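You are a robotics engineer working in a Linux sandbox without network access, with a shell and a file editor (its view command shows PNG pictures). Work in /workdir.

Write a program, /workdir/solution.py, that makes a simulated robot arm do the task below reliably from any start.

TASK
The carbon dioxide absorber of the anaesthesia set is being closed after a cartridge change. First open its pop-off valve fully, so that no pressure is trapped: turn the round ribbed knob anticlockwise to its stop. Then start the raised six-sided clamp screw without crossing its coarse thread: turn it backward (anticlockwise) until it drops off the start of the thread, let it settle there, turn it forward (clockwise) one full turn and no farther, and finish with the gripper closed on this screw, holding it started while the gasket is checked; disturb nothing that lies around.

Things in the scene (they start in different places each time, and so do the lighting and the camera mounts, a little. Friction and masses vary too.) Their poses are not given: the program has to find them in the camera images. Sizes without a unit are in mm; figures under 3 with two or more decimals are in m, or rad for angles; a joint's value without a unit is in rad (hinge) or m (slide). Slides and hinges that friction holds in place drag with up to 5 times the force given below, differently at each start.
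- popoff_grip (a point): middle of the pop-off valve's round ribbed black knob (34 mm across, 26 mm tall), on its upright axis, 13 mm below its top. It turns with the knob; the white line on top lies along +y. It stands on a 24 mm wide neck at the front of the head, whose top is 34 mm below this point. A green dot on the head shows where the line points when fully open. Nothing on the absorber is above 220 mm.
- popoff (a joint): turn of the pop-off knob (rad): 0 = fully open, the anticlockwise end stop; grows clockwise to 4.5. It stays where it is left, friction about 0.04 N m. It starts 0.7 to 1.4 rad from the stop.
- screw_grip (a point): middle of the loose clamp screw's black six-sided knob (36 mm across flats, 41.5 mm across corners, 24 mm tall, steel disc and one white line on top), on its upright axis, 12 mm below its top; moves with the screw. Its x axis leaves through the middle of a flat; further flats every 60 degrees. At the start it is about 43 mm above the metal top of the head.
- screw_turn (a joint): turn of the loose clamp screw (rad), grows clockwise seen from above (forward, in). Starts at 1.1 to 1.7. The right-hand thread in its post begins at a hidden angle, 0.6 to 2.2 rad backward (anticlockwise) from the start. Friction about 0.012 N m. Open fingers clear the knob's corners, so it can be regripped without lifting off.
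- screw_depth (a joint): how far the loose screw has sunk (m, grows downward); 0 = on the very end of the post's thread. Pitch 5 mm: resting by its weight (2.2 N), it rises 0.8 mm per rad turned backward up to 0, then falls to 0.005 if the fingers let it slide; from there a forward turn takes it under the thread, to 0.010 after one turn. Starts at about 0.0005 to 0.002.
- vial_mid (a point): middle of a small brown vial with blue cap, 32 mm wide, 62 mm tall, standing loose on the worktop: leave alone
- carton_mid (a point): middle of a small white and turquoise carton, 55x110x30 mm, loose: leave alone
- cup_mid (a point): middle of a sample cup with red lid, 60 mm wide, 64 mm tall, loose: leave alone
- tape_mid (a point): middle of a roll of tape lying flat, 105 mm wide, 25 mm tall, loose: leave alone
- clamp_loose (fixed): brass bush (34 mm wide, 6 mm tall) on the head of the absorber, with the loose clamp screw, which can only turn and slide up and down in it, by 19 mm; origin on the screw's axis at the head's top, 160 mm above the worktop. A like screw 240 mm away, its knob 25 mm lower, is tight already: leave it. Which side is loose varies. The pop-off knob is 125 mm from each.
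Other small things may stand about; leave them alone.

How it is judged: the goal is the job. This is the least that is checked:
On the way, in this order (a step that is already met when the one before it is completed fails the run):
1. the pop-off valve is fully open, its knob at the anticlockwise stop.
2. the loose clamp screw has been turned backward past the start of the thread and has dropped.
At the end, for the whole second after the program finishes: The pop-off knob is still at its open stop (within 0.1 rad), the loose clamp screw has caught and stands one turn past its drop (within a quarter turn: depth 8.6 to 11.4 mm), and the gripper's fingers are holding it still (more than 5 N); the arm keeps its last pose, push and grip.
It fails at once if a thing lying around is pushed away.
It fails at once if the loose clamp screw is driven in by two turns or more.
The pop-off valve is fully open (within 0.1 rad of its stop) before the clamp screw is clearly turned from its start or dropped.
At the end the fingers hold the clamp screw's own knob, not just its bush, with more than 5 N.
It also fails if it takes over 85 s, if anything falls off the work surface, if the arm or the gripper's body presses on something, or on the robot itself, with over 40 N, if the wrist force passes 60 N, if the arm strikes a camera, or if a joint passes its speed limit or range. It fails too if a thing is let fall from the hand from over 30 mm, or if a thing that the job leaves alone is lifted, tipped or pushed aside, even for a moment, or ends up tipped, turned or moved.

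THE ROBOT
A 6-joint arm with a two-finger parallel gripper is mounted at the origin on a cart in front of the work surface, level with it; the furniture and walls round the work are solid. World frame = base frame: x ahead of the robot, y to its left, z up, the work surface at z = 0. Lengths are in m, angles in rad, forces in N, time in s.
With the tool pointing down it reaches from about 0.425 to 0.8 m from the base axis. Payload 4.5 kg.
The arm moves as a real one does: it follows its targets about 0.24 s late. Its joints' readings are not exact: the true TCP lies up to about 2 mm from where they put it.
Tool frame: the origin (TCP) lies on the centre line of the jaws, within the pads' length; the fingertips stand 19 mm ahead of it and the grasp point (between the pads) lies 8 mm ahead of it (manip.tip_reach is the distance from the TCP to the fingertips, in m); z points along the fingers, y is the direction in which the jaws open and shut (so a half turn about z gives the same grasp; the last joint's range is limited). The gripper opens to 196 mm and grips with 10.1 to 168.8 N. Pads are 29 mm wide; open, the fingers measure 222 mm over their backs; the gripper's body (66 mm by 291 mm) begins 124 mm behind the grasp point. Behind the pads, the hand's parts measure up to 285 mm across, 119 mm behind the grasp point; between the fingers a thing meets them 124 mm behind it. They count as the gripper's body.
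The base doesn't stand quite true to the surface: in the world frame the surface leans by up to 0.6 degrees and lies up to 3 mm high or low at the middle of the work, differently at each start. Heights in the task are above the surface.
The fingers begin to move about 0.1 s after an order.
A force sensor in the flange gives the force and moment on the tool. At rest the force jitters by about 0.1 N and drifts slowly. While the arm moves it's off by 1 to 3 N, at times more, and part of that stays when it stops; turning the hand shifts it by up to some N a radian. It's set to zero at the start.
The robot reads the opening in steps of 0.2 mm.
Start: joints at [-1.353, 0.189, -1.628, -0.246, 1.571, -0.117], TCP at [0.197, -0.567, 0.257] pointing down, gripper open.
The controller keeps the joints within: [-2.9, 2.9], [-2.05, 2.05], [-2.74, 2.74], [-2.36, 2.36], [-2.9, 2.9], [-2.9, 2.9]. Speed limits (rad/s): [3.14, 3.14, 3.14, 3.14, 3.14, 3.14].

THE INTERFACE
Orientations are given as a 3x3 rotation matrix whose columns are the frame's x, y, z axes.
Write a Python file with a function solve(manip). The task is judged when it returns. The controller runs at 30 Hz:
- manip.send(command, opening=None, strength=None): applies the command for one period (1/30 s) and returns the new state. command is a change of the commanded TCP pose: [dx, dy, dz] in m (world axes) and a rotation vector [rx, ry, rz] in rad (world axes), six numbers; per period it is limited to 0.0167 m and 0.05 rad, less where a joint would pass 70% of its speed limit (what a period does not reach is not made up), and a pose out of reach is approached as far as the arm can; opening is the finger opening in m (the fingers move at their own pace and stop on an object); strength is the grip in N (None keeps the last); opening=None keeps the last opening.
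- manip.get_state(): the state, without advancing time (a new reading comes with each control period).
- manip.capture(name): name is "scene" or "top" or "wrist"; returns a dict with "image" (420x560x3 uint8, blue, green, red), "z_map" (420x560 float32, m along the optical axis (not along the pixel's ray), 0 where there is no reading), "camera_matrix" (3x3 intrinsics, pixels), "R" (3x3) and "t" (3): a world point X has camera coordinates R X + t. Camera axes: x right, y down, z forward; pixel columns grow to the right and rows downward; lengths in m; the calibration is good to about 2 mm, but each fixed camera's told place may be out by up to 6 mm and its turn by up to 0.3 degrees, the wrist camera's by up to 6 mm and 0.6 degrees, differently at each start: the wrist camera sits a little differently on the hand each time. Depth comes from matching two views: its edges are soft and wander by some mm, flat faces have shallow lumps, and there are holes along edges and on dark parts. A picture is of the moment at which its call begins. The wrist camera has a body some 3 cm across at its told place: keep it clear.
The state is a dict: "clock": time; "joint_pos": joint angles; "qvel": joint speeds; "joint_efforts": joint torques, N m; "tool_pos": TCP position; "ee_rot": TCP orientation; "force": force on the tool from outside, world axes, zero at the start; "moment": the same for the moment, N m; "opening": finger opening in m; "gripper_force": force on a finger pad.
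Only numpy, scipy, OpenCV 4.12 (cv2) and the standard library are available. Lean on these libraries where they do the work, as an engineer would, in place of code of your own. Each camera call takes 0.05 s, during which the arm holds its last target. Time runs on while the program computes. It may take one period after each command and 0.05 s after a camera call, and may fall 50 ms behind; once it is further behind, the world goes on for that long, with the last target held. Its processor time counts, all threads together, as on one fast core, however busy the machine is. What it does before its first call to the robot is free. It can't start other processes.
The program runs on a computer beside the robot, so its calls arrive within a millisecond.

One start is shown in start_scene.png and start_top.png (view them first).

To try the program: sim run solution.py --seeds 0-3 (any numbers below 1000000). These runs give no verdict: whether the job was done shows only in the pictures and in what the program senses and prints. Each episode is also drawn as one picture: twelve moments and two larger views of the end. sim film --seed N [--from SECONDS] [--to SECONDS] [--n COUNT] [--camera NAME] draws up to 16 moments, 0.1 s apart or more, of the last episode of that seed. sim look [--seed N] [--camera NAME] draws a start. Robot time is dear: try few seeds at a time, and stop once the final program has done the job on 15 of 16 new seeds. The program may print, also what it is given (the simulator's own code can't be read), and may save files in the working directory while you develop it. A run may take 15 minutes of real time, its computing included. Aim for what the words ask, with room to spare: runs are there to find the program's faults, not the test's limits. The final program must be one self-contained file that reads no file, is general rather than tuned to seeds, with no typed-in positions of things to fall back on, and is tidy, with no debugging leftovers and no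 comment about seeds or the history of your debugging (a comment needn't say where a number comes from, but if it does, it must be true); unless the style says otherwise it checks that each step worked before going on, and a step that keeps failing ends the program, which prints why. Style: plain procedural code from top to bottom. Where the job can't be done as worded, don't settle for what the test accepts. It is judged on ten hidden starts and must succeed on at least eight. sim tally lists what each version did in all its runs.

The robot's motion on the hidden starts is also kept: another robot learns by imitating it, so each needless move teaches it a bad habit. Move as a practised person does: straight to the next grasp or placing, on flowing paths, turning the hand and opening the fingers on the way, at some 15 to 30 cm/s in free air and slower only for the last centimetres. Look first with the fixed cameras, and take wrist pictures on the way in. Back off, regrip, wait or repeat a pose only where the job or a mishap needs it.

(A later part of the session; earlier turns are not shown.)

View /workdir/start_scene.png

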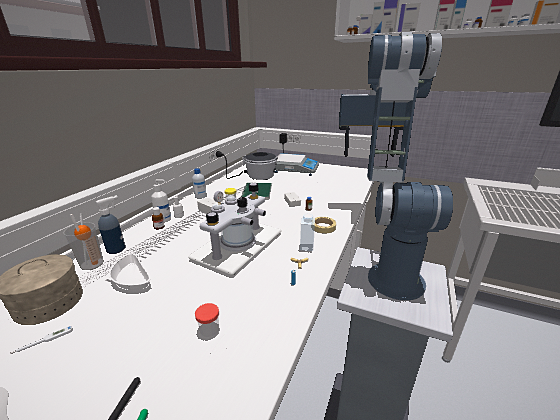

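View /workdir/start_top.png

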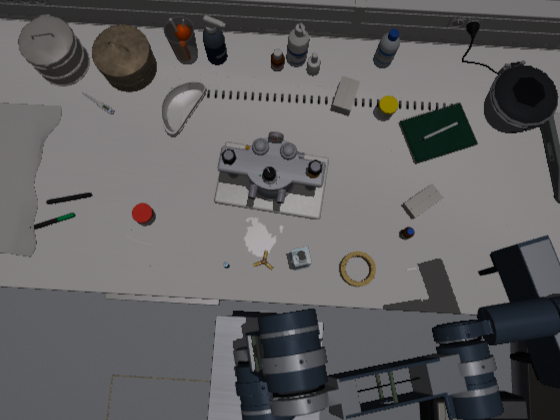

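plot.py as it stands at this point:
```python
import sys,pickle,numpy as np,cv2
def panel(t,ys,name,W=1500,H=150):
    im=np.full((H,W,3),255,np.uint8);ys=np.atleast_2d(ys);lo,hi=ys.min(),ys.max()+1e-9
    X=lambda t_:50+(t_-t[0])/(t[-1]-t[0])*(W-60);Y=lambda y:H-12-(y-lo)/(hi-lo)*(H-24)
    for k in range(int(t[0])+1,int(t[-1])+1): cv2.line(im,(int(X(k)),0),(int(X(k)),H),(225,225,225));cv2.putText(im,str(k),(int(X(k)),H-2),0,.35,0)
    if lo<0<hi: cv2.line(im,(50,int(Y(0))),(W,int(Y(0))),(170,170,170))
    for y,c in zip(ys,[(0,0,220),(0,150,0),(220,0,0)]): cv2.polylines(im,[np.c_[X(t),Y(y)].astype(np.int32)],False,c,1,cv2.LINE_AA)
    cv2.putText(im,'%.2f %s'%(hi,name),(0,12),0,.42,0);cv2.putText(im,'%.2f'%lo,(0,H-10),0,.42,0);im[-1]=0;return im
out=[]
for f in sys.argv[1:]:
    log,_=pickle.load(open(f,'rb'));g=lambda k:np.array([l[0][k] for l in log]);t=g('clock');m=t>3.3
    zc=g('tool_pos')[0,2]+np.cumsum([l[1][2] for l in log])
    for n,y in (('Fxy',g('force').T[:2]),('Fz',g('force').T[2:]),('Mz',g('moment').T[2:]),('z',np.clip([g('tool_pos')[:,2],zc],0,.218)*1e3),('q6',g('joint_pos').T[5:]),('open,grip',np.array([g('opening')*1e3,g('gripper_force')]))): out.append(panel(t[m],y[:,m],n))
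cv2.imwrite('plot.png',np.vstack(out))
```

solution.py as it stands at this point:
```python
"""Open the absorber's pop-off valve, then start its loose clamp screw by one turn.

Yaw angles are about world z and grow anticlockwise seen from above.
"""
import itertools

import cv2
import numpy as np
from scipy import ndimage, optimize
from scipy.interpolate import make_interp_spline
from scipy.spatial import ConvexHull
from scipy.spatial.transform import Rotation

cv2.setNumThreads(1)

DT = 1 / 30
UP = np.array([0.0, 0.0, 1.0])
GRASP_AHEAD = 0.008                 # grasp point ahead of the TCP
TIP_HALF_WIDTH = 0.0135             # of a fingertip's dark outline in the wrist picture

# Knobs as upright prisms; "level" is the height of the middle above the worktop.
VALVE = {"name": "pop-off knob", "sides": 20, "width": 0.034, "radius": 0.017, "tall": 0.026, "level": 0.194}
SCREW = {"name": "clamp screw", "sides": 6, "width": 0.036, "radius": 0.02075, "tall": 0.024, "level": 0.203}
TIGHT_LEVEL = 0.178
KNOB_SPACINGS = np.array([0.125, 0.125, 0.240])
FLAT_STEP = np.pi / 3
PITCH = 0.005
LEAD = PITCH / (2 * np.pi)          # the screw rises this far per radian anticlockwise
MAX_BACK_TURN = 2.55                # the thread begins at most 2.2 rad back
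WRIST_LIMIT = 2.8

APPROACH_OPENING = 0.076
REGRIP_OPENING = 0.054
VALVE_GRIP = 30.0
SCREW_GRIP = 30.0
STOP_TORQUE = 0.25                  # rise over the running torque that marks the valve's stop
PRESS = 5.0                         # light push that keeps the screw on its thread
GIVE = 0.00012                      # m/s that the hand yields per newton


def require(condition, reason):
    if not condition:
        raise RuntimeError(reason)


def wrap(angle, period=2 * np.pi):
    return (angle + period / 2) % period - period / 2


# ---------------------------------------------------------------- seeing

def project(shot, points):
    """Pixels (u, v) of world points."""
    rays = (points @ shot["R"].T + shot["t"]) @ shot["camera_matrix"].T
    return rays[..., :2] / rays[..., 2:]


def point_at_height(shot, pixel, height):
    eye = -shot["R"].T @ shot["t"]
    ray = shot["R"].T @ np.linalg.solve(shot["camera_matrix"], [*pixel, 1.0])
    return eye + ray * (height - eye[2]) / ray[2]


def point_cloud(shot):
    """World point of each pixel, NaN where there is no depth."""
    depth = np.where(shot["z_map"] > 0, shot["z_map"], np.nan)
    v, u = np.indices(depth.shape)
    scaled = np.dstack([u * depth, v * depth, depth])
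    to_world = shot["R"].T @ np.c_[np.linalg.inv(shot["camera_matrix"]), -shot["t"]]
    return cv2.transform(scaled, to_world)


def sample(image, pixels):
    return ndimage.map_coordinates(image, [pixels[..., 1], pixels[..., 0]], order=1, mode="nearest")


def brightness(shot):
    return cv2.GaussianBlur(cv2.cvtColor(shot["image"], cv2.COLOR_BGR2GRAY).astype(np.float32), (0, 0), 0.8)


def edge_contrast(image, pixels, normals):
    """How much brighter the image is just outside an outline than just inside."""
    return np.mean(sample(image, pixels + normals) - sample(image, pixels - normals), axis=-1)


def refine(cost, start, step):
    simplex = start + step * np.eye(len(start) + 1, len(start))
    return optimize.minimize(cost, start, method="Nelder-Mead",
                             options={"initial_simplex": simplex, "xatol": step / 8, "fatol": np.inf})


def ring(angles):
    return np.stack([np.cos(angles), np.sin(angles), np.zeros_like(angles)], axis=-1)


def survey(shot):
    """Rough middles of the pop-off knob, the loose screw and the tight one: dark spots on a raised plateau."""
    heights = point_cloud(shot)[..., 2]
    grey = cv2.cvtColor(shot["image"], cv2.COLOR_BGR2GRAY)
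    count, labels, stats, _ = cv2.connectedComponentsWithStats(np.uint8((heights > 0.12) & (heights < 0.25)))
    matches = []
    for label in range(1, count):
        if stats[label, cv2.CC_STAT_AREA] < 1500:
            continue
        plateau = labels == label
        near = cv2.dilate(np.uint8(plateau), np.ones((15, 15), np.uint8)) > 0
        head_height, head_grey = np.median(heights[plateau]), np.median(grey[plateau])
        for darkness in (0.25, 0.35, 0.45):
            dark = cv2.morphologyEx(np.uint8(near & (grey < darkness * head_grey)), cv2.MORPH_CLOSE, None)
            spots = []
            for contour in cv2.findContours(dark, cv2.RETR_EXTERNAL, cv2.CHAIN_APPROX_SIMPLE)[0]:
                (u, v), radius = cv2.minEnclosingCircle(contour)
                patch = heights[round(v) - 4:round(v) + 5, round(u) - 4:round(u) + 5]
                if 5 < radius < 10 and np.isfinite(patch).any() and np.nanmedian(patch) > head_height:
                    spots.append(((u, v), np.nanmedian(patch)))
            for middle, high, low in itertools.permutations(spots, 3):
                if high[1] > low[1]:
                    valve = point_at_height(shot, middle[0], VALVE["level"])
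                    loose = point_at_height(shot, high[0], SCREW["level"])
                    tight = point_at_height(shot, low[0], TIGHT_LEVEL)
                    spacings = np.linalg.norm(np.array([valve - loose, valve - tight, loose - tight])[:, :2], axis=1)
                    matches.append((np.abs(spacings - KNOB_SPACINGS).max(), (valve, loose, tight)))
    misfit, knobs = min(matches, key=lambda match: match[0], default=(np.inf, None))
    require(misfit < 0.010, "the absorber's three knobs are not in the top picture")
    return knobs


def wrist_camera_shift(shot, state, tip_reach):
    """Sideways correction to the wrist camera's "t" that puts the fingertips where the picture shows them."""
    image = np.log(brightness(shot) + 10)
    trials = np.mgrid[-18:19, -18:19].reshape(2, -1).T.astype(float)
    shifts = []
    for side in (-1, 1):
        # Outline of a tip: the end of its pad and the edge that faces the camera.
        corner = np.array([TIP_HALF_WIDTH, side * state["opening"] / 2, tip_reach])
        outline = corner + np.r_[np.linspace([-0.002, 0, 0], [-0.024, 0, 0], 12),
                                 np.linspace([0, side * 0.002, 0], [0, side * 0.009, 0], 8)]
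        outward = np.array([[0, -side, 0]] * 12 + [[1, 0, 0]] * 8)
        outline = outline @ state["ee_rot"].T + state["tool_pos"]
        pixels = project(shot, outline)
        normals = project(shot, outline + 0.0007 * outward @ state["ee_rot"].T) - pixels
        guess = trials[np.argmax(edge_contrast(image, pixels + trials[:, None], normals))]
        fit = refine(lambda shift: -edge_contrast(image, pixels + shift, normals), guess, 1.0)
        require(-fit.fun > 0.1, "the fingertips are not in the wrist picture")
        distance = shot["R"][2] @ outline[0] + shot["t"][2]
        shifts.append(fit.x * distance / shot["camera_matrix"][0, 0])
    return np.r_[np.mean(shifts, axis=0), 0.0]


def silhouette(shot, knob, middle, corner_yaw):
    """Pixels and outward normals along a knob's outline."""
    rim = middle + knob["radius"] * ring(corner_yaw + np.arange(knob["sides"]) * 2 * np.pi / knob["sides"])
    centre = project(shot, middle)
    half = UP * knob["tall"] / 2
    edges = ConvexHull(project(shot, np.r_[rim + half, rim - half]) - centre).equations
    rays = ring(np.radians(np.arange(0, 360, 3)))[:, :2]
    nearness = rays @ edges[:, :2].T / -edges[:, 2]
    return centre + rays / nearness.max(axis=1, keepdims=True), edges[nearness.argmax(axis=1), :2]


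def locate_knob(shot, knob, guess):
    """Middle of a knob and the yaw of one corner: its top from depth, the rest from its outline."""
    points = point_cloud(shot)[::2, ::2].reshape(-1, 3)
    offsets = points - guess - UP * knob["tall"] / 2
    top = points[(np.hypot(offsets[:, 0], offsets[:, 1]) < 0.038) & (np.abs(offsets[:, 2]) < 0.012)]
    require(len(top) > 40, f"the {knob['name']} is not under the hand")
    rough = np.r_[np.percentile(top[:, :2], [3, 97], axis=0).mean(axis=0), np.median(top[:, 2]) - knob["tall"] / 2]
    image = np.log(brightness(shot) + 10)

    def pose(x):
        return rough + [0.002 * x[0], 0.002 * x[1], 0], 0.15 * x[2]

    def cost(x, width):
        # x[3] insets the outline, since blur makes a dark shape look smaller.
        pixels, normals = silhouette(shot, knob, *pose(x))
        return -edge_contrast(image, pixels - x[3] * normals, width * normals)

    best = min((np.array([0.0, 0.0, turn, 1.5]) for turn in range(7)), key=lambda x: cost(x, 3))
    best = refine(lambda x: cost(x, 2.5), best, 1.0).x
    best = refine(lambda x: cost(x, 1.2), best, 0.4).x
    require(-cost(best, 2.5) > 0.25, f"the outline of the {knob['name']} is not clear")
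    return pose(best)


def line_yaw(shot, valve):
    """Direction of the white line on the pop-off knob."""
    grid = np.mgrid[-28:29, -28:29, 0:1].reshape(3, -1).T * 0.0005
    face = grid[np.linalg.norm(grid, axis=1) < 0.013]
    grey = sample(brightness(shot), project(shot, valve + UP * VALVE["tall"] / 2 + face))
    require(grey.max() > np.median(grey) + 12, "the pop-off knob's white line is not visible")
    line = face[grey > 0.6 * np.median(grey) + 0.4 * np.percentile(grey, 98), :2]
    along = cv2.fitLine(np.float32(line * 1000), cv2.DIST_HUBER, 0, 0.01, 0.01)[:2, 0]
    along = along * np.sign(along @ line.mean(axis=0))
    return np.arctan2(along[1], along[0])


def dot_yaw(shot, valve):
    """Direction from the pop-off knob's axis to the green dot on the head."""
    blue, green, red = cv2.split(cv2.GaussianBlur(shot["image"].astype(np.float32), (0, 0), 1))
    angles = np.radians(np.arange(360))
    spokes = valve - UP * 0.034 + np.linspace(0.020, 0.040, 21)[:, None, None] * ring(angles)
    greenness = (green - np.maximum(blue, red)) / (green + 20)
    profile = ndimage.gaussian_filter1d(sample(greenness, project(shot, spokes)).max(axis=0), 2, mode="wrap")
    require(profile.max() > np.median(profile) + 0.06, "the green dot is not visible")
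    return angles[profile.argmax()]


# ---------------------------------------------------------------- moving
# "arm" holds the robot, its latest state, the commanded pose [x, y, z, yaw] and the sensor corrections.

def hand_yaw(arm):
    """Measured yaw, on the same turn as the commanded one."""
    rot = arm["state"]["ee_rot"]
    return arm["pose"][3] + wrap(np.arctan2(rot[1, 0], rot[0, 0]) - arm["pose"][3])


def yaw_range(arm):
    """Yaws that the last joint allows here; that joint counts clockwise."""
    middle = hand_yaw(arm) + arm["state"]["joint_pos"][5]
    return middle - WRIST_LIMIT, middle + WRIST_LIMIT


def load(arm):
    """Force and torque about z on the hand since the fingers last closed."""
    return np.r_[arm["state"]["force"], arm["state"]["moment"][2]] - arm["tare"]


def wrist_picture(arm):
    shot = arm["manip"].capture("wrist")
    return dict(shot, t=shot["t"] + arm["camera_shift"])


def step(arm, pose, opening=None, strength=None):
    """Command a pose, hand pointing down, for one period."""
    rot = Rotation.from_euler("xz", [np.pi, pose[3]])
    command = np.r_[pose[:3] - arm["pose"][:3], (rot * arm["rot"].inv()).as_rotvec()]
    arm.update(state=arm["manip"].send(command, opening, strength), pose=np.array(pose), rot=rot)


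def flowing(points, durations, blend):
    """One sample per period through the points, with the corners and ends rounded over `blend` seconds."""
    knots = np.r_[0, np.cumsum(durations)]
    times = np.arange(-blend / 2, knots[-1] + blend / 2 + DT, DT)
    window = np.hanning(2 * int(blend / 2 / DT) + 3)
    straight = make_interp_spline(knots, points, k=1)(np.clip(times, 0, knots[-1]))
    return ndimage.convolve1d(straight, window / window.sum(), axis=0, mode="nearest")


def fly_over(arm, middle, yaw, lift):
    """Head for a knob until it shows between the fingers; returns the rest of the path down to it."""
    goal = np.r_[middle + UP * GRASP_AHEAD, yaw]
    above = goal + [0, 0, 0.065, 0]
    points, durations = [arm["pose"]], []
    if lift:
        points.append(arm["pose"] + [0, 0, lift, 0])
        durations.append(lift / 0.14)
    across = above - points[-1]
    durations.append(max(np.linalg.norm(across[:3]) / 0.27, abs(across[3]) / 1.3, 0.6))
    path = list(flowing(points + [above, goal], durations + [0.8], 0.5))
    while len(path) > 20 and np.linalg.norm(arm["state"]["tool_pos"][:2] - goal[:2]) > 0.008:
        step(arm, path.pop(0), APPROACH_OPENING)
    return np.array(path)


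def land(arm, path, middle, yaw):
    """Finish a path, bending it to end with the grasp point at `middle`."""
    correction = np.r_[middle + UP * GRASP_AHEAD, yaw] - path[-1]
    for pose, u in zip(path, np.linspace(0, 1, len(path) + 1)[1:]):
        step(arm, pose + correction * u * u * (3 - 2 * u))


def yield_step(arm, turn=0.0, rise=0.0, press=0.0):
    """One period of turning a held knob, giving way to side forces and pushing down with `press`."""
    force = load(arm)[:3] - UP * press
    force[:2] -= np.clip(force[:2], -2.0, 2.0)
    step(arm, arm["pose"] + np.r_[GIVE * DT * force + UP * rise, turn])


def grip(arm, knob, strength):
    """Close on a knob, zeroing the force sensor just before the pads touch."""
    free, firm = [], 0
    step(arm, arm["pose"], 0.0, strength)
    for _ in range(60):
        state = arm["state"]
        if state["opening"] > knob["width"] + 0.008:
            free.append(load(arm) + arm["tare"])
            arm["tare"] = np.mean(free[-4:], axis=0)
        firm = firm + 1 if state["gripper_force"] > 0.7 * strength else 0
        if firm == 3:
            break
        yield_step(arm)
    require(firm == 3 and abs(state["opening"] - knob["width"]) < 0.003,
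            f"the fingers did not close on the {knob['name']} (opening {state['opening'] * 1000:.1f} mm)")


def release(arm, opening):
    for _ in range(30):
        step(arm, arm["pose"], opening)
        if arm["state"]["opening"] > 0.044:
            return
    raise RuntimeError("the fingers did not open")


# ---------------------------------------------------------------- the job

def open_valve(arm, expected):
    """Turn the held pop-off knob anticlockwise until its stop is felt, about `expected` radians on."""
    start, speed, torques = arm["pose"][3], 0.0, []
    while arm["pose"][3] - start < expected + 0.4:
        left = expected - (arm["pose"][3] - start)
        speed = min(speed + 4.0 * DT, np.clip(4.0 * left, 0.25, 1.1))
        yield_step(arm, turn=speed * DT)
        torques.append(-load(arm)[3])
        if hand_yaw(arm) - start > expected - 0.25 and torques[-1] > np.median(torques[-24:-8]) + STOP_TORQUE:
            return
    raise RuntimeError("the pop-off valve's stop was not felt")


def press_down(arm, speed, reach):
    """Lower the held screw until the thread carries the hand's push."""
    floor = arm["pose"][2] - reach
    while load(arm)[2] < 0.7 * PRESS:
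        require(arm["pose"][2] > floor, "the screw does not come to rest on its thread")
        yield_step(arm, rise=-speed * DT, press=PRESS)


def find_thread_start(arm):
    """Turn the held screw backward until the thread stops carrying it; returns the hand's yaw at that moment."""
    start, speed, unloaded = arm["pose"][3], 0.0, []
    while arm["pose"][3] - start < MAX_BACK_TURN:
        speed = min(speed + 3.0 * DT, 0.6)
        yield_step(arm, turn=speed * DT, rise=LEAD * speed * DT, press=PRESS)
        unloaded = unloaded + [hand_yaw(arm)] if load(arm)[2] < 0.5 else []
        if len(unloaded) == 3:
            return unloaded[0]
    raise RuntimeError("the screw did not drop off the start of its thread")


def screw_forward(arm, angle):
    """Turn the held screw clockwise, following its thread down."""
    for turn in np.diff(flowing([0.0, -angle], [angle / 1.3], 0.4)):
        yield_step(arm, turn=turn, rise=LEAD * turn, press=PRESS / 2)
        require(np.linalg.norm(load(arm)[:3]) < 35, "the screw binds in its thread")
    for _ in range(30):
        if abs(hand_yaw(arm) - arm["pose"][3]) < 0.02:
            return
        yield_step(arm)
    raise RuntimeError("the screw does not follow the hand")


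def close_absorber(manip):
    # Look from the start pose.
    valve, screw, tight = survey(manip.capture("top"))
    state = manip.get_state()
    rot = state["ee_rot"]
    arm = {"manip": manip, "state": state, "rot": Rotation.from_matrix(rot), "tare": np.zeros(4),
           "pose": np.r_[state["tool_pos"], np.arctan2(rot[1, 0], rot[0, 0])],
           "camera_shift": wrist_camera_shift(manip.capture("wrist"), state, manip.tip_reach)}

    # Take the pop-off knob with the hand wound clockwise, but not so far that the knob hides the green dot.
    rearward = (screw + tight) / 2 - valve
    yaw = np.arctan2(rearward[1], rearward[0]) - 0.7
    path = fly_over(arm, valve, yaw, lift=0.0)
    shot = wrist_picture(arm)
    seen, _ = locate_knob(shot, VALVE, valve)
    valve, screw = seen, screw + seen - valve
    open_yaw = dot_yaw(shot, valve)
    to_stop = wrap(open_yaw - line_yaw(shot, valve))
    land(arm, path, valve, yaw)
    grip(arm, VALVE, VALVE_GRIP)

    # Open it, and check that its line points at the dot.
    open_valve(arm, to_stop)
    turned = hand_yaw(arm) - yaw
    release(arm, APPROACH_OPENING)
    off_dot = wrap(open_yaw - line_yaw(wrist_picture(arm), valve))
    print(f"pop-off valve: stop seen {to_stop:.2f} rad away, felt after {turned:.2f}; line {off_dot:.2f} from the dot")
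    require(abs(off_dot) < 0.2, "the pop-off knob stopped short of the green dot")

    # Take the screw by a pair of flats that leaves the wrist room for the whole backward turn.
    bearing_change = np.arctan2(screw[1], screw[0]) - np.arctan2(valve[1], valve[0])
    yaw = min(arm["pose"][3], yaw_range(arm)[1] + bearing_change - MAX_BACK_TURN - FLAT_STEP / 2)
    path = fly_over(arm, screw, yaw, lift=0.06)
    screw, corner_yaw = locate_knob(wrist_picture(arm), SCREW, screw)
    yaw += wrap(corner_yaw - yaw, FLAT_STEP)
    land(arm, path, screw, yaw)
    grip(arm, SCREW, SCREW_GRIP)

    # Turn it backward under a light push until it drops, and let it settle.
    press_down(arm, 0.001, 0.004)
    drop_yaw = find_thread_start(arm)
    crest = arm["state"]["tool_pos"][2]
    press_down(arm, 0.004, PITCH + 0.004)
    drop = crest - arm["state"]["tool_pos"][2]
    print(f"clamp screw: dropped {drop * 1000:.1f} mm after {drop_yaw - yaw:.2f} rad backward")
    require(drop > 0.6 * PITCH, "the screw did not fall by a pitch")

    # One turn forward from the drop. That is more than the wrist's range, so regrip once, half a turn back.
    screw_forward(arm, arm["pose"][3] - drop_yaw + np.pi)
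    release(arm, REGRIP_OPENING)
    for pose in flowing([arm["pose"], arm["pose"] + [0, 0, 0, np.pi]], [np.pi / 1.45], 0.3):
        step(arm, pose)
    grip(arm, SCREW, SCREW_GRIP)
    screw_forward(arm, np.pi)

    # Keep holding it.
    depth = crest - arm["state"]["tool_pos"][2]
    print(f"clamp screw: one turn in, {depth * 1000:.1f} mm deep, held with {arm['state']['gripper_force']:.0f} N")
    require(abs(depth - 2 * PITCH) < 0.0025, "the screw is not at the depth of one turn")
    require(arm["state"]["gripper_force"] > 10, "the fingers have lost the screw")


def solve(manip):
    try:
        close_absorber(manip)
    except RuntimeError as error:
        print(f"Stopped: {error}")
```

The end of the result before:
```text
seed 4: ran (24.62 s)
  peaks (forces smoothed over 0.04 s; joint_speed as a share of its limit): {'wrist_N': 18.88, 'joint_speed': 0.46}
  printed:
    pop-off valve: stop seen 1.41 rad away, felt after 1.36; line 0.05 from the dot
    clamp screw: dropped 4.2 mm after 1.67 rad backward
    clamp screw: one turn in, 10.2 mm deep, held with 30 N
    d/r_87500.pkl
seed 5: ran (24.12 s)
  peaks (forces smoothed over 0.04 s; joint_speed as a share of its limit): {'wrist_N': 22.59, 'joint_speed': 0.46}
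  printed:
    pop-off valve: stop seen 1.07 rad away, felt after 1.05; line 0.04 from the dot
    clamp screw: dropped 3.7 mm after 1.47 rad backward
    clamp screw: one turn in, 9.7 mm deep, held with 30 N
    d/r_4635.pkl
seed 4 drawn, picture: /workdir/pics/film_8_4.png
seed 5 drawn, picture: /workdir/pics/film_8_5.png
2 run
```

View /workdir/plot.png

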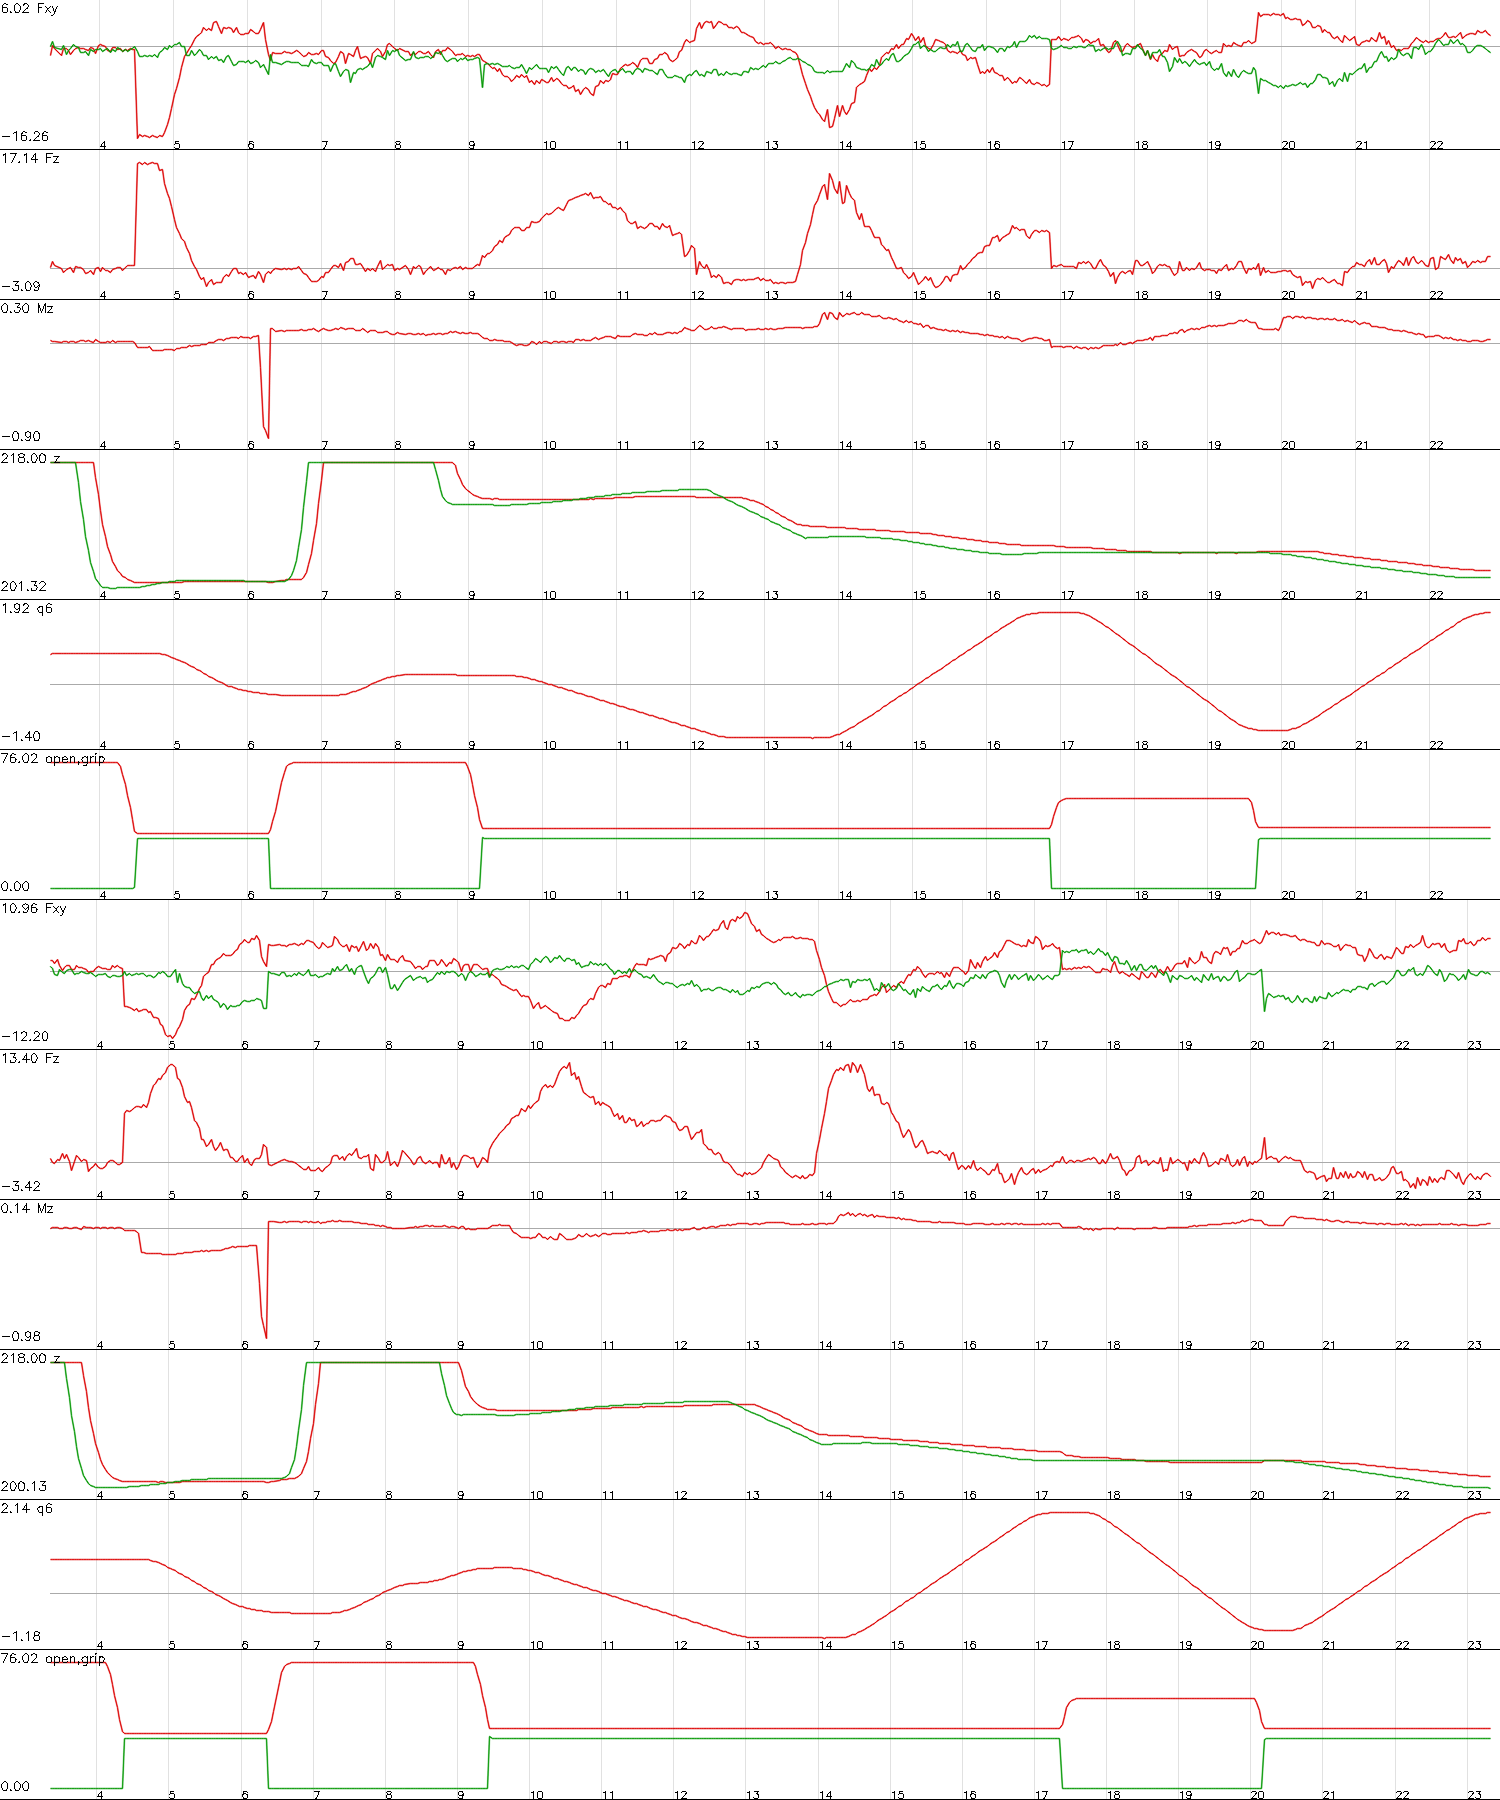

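```bash
cd /workdir; python3 - <<'E'
s=open('solution.py').read()
s=s.replace("MAX_BACK_TURN = 2.55 ","MAX_BACK_TURN = 2.7  ").replace("WRIST_LIMIT = 2.8\n","WRIST_LIMIT = 2.82\n").replace("VALVE_GRIP = 30.0","VALVE_GRIP = 40.0").replace("SCREW_GRIP = 30.0","SCREW_GRIP = 40.0").replace("PRESS = 5.0","PRESS = 8.0")
s=s.replace("VALVE_GRIP = 40.0\nSCREW_GRIP = 40.0\n","GRIP_FORCE = 40.0\n").replace("def grip(arm, knob, strength)","def grip(arm, knob)").replace('step(arm, arm["pose"], 0.0, strength)','step(arm, arm["pose"], 0.0, GRIP_FORCE)').replace("0.7 * strength","0.7 * GRIP_FORCE")
s=s.replace('''def wrap(''','''def attempt(action, *arguments):
    """Run a step, repeating it if it fails; the third failure is passed on."""
    for _ in range(2):
        try:
            return action(*arguments)
        except RuntimeError as error:
            print(f"Trying again: {error}")
    return action(*arguments)


def wrap(''')
a=s.index("# ---------------------------------------------------------------- the job");b=s.index("def solve")
s=s[:a]+'''# ---------------------------------------------------------------- the job

def look_at_valve(arm, guess):
    """Middle of the pop-off knob, direction of the green dot, and the turn that brings the line to it."""
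    shot = wrist_picture(arm)
    valve, _ = locate_knob(shot, VALVE, guess)
    open_yaw = dot_yaw(shot, valve)
    to_stop = wrap(open_yaw - line_yaw(shot, valve))
    require(0.4 < to_stop < 1.8, f"the pop-off knob seems to be {to_stop:.2f} rad from its stop")
    return valve, open_yaw, to_stop


def turn_to_stop(arm, expected):
    """Turn the held pop-off knob anticlockwise, slowing near `expected` radians; tells if the stop was felt."""
    start, speed, torques = arm["pose"][3], 0.0, [VALVE_DRAG] * 24
    while arm["pose"][3] - start < expected + 0.4:
        left = expected - (arm["pose"][3] - start)
        speed = min(speed + 4.0 * DT, np.clip(4.0 * left, 0.25, 1.1))
        yield_step(arm, turn=speed * DT)
        torques.append(-load(arm)[3])
        if min(torques[-2:]) > np.median(torques[-24:-8]) + STOP_TORQUE:
            return True
    return False


def open_valve(arm, valve, open_yaw, to_stop):
    """Turn the pop-off knob until its stop is felt and its line points at the dot, and let go."""
    for _ in range(3):
        grip(arm, VALVE)
        start = hand_yaw(arm)
        felt = turn_to_stop(arm, max(to_stop, 0.0))
        turned = hand_yaw(arm) - start
        release(arm, APPROACH_OPENING)
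        to_stop = wrap(open_yaw - line_yaw(wrist_picture(arm), valve))
        print(f"Pop-off valve: turned {turned:.2f} rad, stop felt: {felt}, line {to_stop:.2f} rad from the dot")
        if felt and to_stop < 0.2:
            return
    raise RuntimeError("the pop-off valve does not reach its open stop")


def seat_screw(arm, speed, reach):
    """Lower the held screw until the thread carries the hand's push."""
    floor = arm["pose"][2] - reach
    while load(arm)[2] < 0.7 * PRESS:
        require(arm["pose"][2] > floor, "the screw does not come to rest on its thread")
        yield_step(arm, rise=-speed * DT, press=PRESS)


def turn_until_unsupported(arm, last_yaw):
    """Turn the held screw backward until the thread stops carrying it; returns the hand's yaw at that moment."""
    speed, unsupported = 0.0, []
    while len(unsupported) < 4:
        require(arm["pose"][3] < last_yaw, "the screw did not drop off the start of its thread")
        speed = min(speed + 3.0 * DT, 0.6)
        yield_step(arm, turn=speed * DT, rise=LEAD * speed * DT, press=PRESS)
        unsupported = unsupported + [hand_yaw(arm)] if load(arm)[2] < 0.3 * PRESS else []
    return unsupported[0]


def drop_screw(arm):
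    """Back the held screw off the thread's start and let it settle; returns the hand's yaw and height at the brink."""
    start, crest = arm["pose"][3], -np.inf
    seat_screw(arm, 0.0005, 0.004)
    while True:
        drop_yaw = turn_until_unsupported(arm, start + MAX_BACK_TURN)
        crest = max(crest, arm["state"]["tool_pos"][2])
        seat_screw(arm, 0.003, PITCH + 0.004)
        sunk = crest - arm["state"]["tool_pos"][2]
        print(f"Clamp screw: sank {sunk * 1000:.1f} mm after {drop_yaw - start:.2f} rad backward")
        if sunk > PITCH / 2:
            return drop_yaw, crest


def screw_forward(arm, angle):
    """Turn the held screw clockwise, following its thread down."""
    for turn in np.diff(flowing([0.0, -angle], [angle / 1.3], 0.4)):
        yield_step(arm, turn=turn, rise=LEAD * turn, press=0.7 * PRESS)
        require(np.linalg.norm(load(arm)[:3]) < 45, "the screw binds in its thread")
    for _ in range(30):
        if abs(hand_yaw(arm) - arm["pose"][3]) < 0.02:
            return
        yield_step(arm, press=0.7 * PRESS)
    raise RuntimeError("the screw does not turn with the hand")


def close_absorber(manip):
    # Look from the start pose.
    valve, screw, tight = attempt(lambda: survey(manip.capture("top")))
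    state = manip.get_state()
    camera_shift = attempt(lambda: wrist_camera_shift(manip.capture("wrist"), state, manip.tip_reach))
    rot = state["ee_rot"]
    arm = {"manip": manip, "state": state, "tare": np.zeros(4), "camera_shift": camera_shift,
           "pose": np.r_[state["tool_pos"], np.arctan2(rot[1, 0], rot[0, 0])], "rot": Rotation.from_matrix(rot)}

    # Open the pop-off valve. The hand arrives wound clockwise, but not so far that the knob hides the green dot.
    rearward = (screw + tight) / 2 - valve
    yaw = np.arctan2(rearward[1], rearward[0]) - 0.7
    path = fly_over(arm, valve, yaw, lift=0.0)
    seen, open_yaw, to_stop = attempt(look_at_valve, arm, valve)
    valve, screw = seen, screw + seen - valve
    land(arm, path, valve, yaw)
    open_valve(arm, valve, open_yaw, to_stop)

    # Take the screw by a pair of flats that leaves the wrist room for the whole backward turn.
    bearing_change = np.arctan2(screw[1], screw[0]) - np.arctan2(valve[1], valve[0])
    yaw = min(arm["pose"][3], yaw_range(arm)[1] + bearing_change - MAX_BACK_TURN - FLAT_STEP / 2)
    path = fly_over(arm, screw, yaw, lift=0.06)
    screw, corner_yaw = attempt(lambda: locate_knob(wrist_picture(arm), SCREW, screw))
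    land(arm, path, screw, yaw + wrap(corner_yaw - yaw, FLAT_STEP))
    grip(arm, SCREW)
    drop_yaw, crest = drop_screw(arm)

    # One turn forward from the drop. That is more than the wrist's range, so regrip once, as few flats back as will do.
    end_yaw = drop_yaw - 2 * np.pi
    rewind = np.ceil((yaw_range(arm)[0] - end_yaw) / FLAT_STEP) * FLAT_STEP
    screw_forward(arm, arm["pose"][3] - end_yaw - rewind)
    release(arm, REGRIP_OPENING)
    for pose in flowing([arm["pose"], arm["pose"] + [0, 0, 0, rewind]], [rewind / 1.45], 0.3):
        step(arm, pose)
    grip(arm, SCREW)
    screw_forward(arm, rewind)

    # Keep holding it.
    depth = crest - arm["state"]["tool_pos"][2]
    print(f"Clamp screw: one turn forward, {depth * 1000:.1f} mm deep, held with {arm['state']['gripper_force']:.0f} N")
    require(abs(depth - 2 * PITCH) < 0.0014, "the screw is not at the depth of one turn")
    require(arm["state"]["gripper_force"] > GRIP_FORCE / 2, "the fingers have lost the screw")


'''+s[b:]
open('solution.py','w').write(s)
h=open('harness.txt').read().replace("    finally:\n","    finally:\n        M().capture('wrist')\n");open('harness.txt','w').write(h)
E
mkdir -p old; mv d/r_* old; cat solution.py harness.txt > dev.py; sim run dev.py --seeds 0-3; sed -i "s/for n,y in (('Fxy'/for n,y in (('Fxy'/; s/,('q6'.*))): out/): out/; s/H=150/H=115/" plot.py; python3 plot.py $(ls d/r_*); ls d/r_*
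```

View /workdir/plot.png

```text
seed 0: stopped at 4.33 s: the program stopped with an error, or used up its computing time (4.33 s)
  peaks (forces smoothed over 0.04 s; joint_speed as a share of its limit): {'wrist_N': 30.88, 'joint_speed': 0.18}
  printed:
    Traceback (most recent call last):
      File "/workdir/dev.py", line 459, in solve
        try: _solve(M())
             ~~~~~~^^^^^
      File "/workdir/dev.py", line 444, in solve
        close_absorber(manip)
        ~~~~~~~~~~~~~~^^^^^^^
      File "/workdir/dev.py", line 414, in close_absorber
        open_valve(arm, valve, open_yaw, to_stop)
        ~~~~~~~~~~^^^^^^^^^^^^^^^^^^^^^^^^^^^^^^^
      File "/workdir/dev.py", line 343, in open_valve
        felt = turn_to_stop(arm, max(to_stop, 0.0))
      File "/workdir/dev.py", line 327, in turn_to_stop
        start, speed, torques = arm["pose"][3], 0.0, [VALVE_DRAG] * 24
                                                      ^^^^^^^^^^
    NameError: name 'VALVE_DRAG' is not defined
    d/r_4631.pkl
seed 1: stopped at 4.63 s: the program stopped with an error, or used up its computing time (4.63 s)
  peaks (forces smoothed over 0.04 s; joint_speed as a share of its limit): {'wrist_N': 19.72, 'joint_speed': 0.2}
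  printed:
    Traceback (most recent call last):
      File "/workdir/dev.py", line 459, in solve
        try: _solve(M())
             ~~~~~~^^^^^
      File "/workdir/dev.py", line 444, in solve
        close_absorber(manip)
        ~~~~~~~~~~~~~~^^^^^^^
      File "/workdir/dev.py", line 414, in close_absorber
        open_valve(arm, valve, open_yaw, to_stop)
        ~~~~~~~~~~^^^^^^^^^^^^^^^^^^^^^^^^^^^^^^^
      File "/workdir/dev.py", line 343, in open_valve
        felt = turn_to_stop(arm, max(to_stop, 0.0))
      File "/workdir/dev.py", line 327, in turn_to_stop
        start, speed, torques = arm["pose"][3], 0.0, [VALVE_DRAG] * 24
                                                      ^^^^^^^^^^
    NameError: name 'VALVE_DRAG' is not defined
    d/r_43200.pkl
seed 2: stopped at 4.27 s: the program stopped with an error, or used up its computing time (4.27 s)
  peaks (forces smoothed over 0.04 s; joint_speed as a share of its limit): {'wrist_N': 34.21, 'joint_speed': 0.19}
  printed:
    Traceback (most recent call last):
      File "/workdir/dev.py", line 459, in solve
        try: _solve(M())
             ~~~~~~^^^^^
      File "/workdir/dev.py", line 444, in solve
        close_absorber(manip)
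        ~~~~~~~~~~~~~~^^^^^^^
      File "/workdir/dev.py", line 414, in close_absorber
        open_valve(arm, valve, open_yaw, to_stop)
        ~~~~~~~~~~^^^^^^^^^^^^^^^^^^^^^^^^^^^^^^^
      File "/workdir/dev.py", line 343, in open_valve
        felt = turn_to_stop(arm, max(to_stop, 0.0))
      File "/workdir/dev.py", line 327, in turn_to_stop
        start, speed, torques = arm["pose"][3], 0.0, [VALVE_DRAG] * 24
                                                      ^^^^^^^^^^
    NameError: name 'VALVE_DRAG' is not defined
    d/r_44226.pkl
seed 3: stopped at 4.17 s: the program stopped with an error, or used up its computing time (4.17 s)
  peaks (forces smoothed over 0.04 s; joint_speed as a share of its limit): {'wrist_N': 17.76, 'joint_speed': 0.19}
  printed:
    Traceback (most recent call last):
      File "/workdir/dev.py", line 459, in solve
        try: _solve(M())
             ~~~~~~^^^^^
      File "/workdir/dev.py", line 444, in solve
        close_absorber(manip)
        ~~~~~~~~~~~~~~^^^^^^^
      File "/workdir/dev.py", line 414, in close_absorber
        open_valve(arm, valve, open_yaw, to_stop)
        ~~~~~~~~~~^^^^^^^^^^^^^^^^^^^^^^^^^^^^^^^
      File "/workdir/dev.py", line 343, in open_valve
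        felt = turn_to_stop(arm, max(to_stop, 0.0))
      File "/workdir/dev.py", line 327, in turn_to_stop
        start, speed, torques = arm["pose"][3], 0.0, [VALVE_DRAG] * 24
                                                      ^^^^^^^^^^
    NameError: name 'VALVE_DRAG' is not defined
    d/r_21755.pkl
seed 0 drawn, picture: /workdir/pics/film_12_0.png
seed 1 drawn, picture: /workdir/pics/film_12_1.png
seed 2 drawn, picture: /workdir/pics/film_12_2.png
seed 3 drawn, picture: /workdir/pics/film_12_3.png
4 run
d/r_21755.pkl
d/r_43200.pkl
d/r_44226.pkl
d/r_4631.pkl
```

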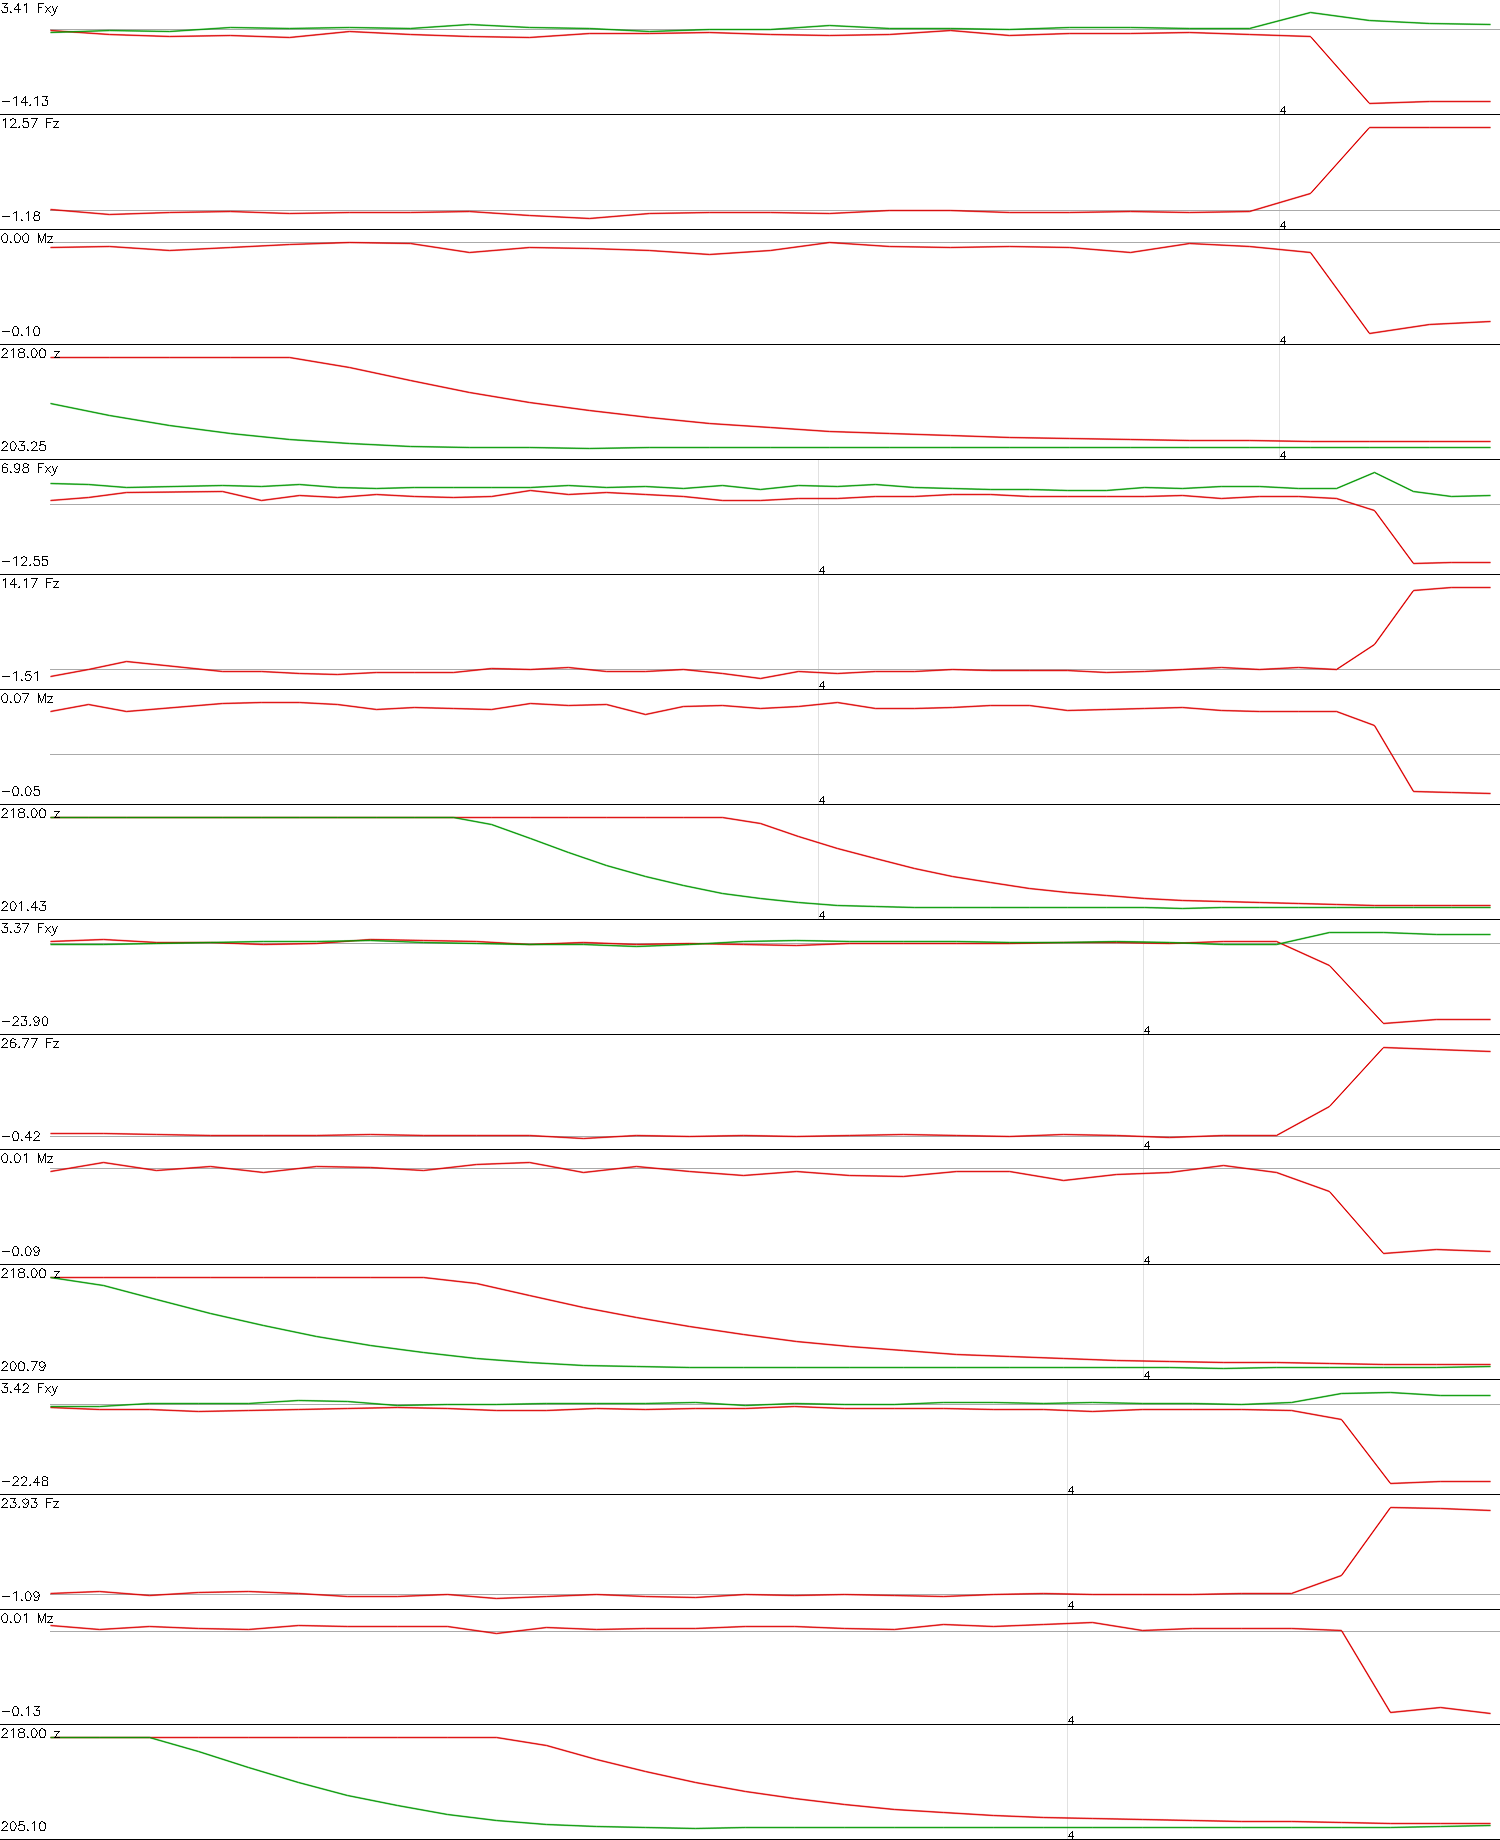

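```bash
cd /workdir; cat > t3.py <<'E'
from solution import *
import pickle,glob
np.set_printoptions(precision=2,suppress=True,linewidth=200)
r=[]
for f in sorted(glob.glob('d/r_*'))+sorted(glob.glob('old/r_*')):
    log,pics=pickle.load(open(f,'rb'));print(f)
    i=next(i for i,l in enumerate(log) if l[0]['gripper_force']>1)
    s0=log[i-2][0]
    for s,c,o in log[i-1:i+3]: print('  ',s['opening'],round(s['gripper_force']),s['ee_rot'].T@(s['force']-s0['force']),s['ee_rot'].T@(s['moment']-s0['moment']),1e3*s['ee_rot'].T@(s['tool_pos']-s0['tool_pos']))
    if f[0]=='d':
        c=pics[-1][2];r.append(cv2.resize((255*(c['image'][190:295,265:385]/255)**.45).astype(np.uint8),None,fx=3,fy=3,interpolation=cv2.INTER_CUBIC))
    else:
        # orbit of the TCP while a knob is held gives the knob's offset in the hand
        held=np.array([l[0]['gripper_force']>20 for l in log]);lab,n=ndimage.label(held)
        for k in range(1,n+1):
            S=[log[j][0] for j in np.flatnonzero(lab==k)]
            A=np.vstack([np.c_[np.eye(2),-s['ee_rot'][:2,:2]] for s in S]);b=np.concatenate([s['tool_pos'][:2] for s in S])
            print('  offset in hand mm',1e3*np.linalg.lstsq(A,b,rcond=None)[0][2:])
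cv2.imwrite('ov.png',np.hstack(r))
E
python3 t3.py
```

View /workdir/ov.png

```text
d/r_21755.pkl
   0.041193 0 [-0.36  0.35 -0.14] [ 0. -0.  0.] [-0.02 -0.05  0.1 ]
   0.03383 4 [-2.58 -2.04 -2.96] [-0.94 -0.41  0.01] [ 0.01 -0.03  0.16]
   0.032437 40 [-11.83   6.87 -12.79] [-1.7  -2.93  0.09] [0.13 0.51 0.21]
   0.032437 40 [-11.22   7.27 -12.9 ] [-1.84 -3.02  0.08] [0.14 0.51 0.2 ]
d/r_43200.pkl
   0.041193 0 [-0.43  0.17  0.3 ] [0.   0.01 0.  ] [0.06 0.02 0.14]
   0.03383 7 [-4.09 -2.35 -3.93] [-1.65 -0.66  0.02] [0.13 0.14 0.24]
   0.032437 40 [-13.23   5.44 -13.24] [-1.68 -3.44  0.1 ] [0.27 0.76 0.31]
   0.032437 40 [-12.71   6.27 -13.75] [-1.75 -3.62  0.11] [0.29 0.77 0.3 ]
d/r_44226.pkl
   0.041193 0 [-0.05  0.04  0.03] [-0.    0.    0.01] [-0.03  0.04  0.15]
   0.03383 9 [-6.81  4.17 -8.86] [-3.02 -1.13  0.02] [0.01 0.15 0.26]
   0.032437 40 [-16.37  18.52 -26.54] [-5.   -4.15  0.07] [0.17 0.71 0.43]
   0.032437 40 [-15.12  18.2  -25.8 ] [-5.03 -4.09  0.07] [0.17 0.69 0.41]
d/r_4631.pkl
   0.041193 0 [-0.73  0.08 -0.13] [-0. -0.  0.] [-0.02 -0.02  0.08]
   0.03383 5 [-4.07  1.04 -4.99] [-1.65 -0.65  0.  ] [-0.02  0.03  0.15]
   0.032437 40 [-13.74  16.33 -23.91] [-4.57 -3.55  0.11] [0.13 0.52 0.31]
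   0.032437 40 [-12.72  16.44 -23.51] [-4.7  -3.5   0.11] [0.14 0.51 0.28]
old/r_4635.pkl
   0.03383 1 [-0.3  -0.15  0.03] [-0.09 -0.04  0.01] [ 0.   -0.02  0.08]
   0.032636000000000005 30 [ -9.87  12.27 -16.34] [-3.17 -2.62  0.04] [0.14 0.32 0.19]
   0.032636000000000005 30 [ -8.89  12.38 -16.53] [-3.39 -2.62  0.04] [0.13 0.31 0.18]
   0.032636000000000005 30 [ -9.06  12.67 -16.18] [-3.35 -2.59  0.05] [0.14 0.32 0.18]
  offset in hand mm [-0.43  0.24]
  offset in hand mm [-0.52  0.  ]
  offset in hand mm [0.19 0.03]
old/r_87500.pkl
   0.03383 0 [-0.23  0.13 -0.24] [ 0.   -0.01  0.  ] [-0.01 -0.04  0.12]
   0.032636000000000005 30 [-4.62  5.5  -6.76] [-1.52 -1.05  0.02] [0.03 0.08 0.18]
   0.032636000000000005 30 [-3.96  5.87 -7.1 ] [-1.7  -1.05  0.02] [0.04 0.06 0.18]
   0.032636000000000005 30 [-4.36  5.92 -6.99] [-1.72 -1.12  0.02] [0.04 0.07 0.18]
  offset in hand mm [0.69 0.16]
  offset in hand mm [0.64 0.14]
  offset in hand mm [0.36 0.24]
```

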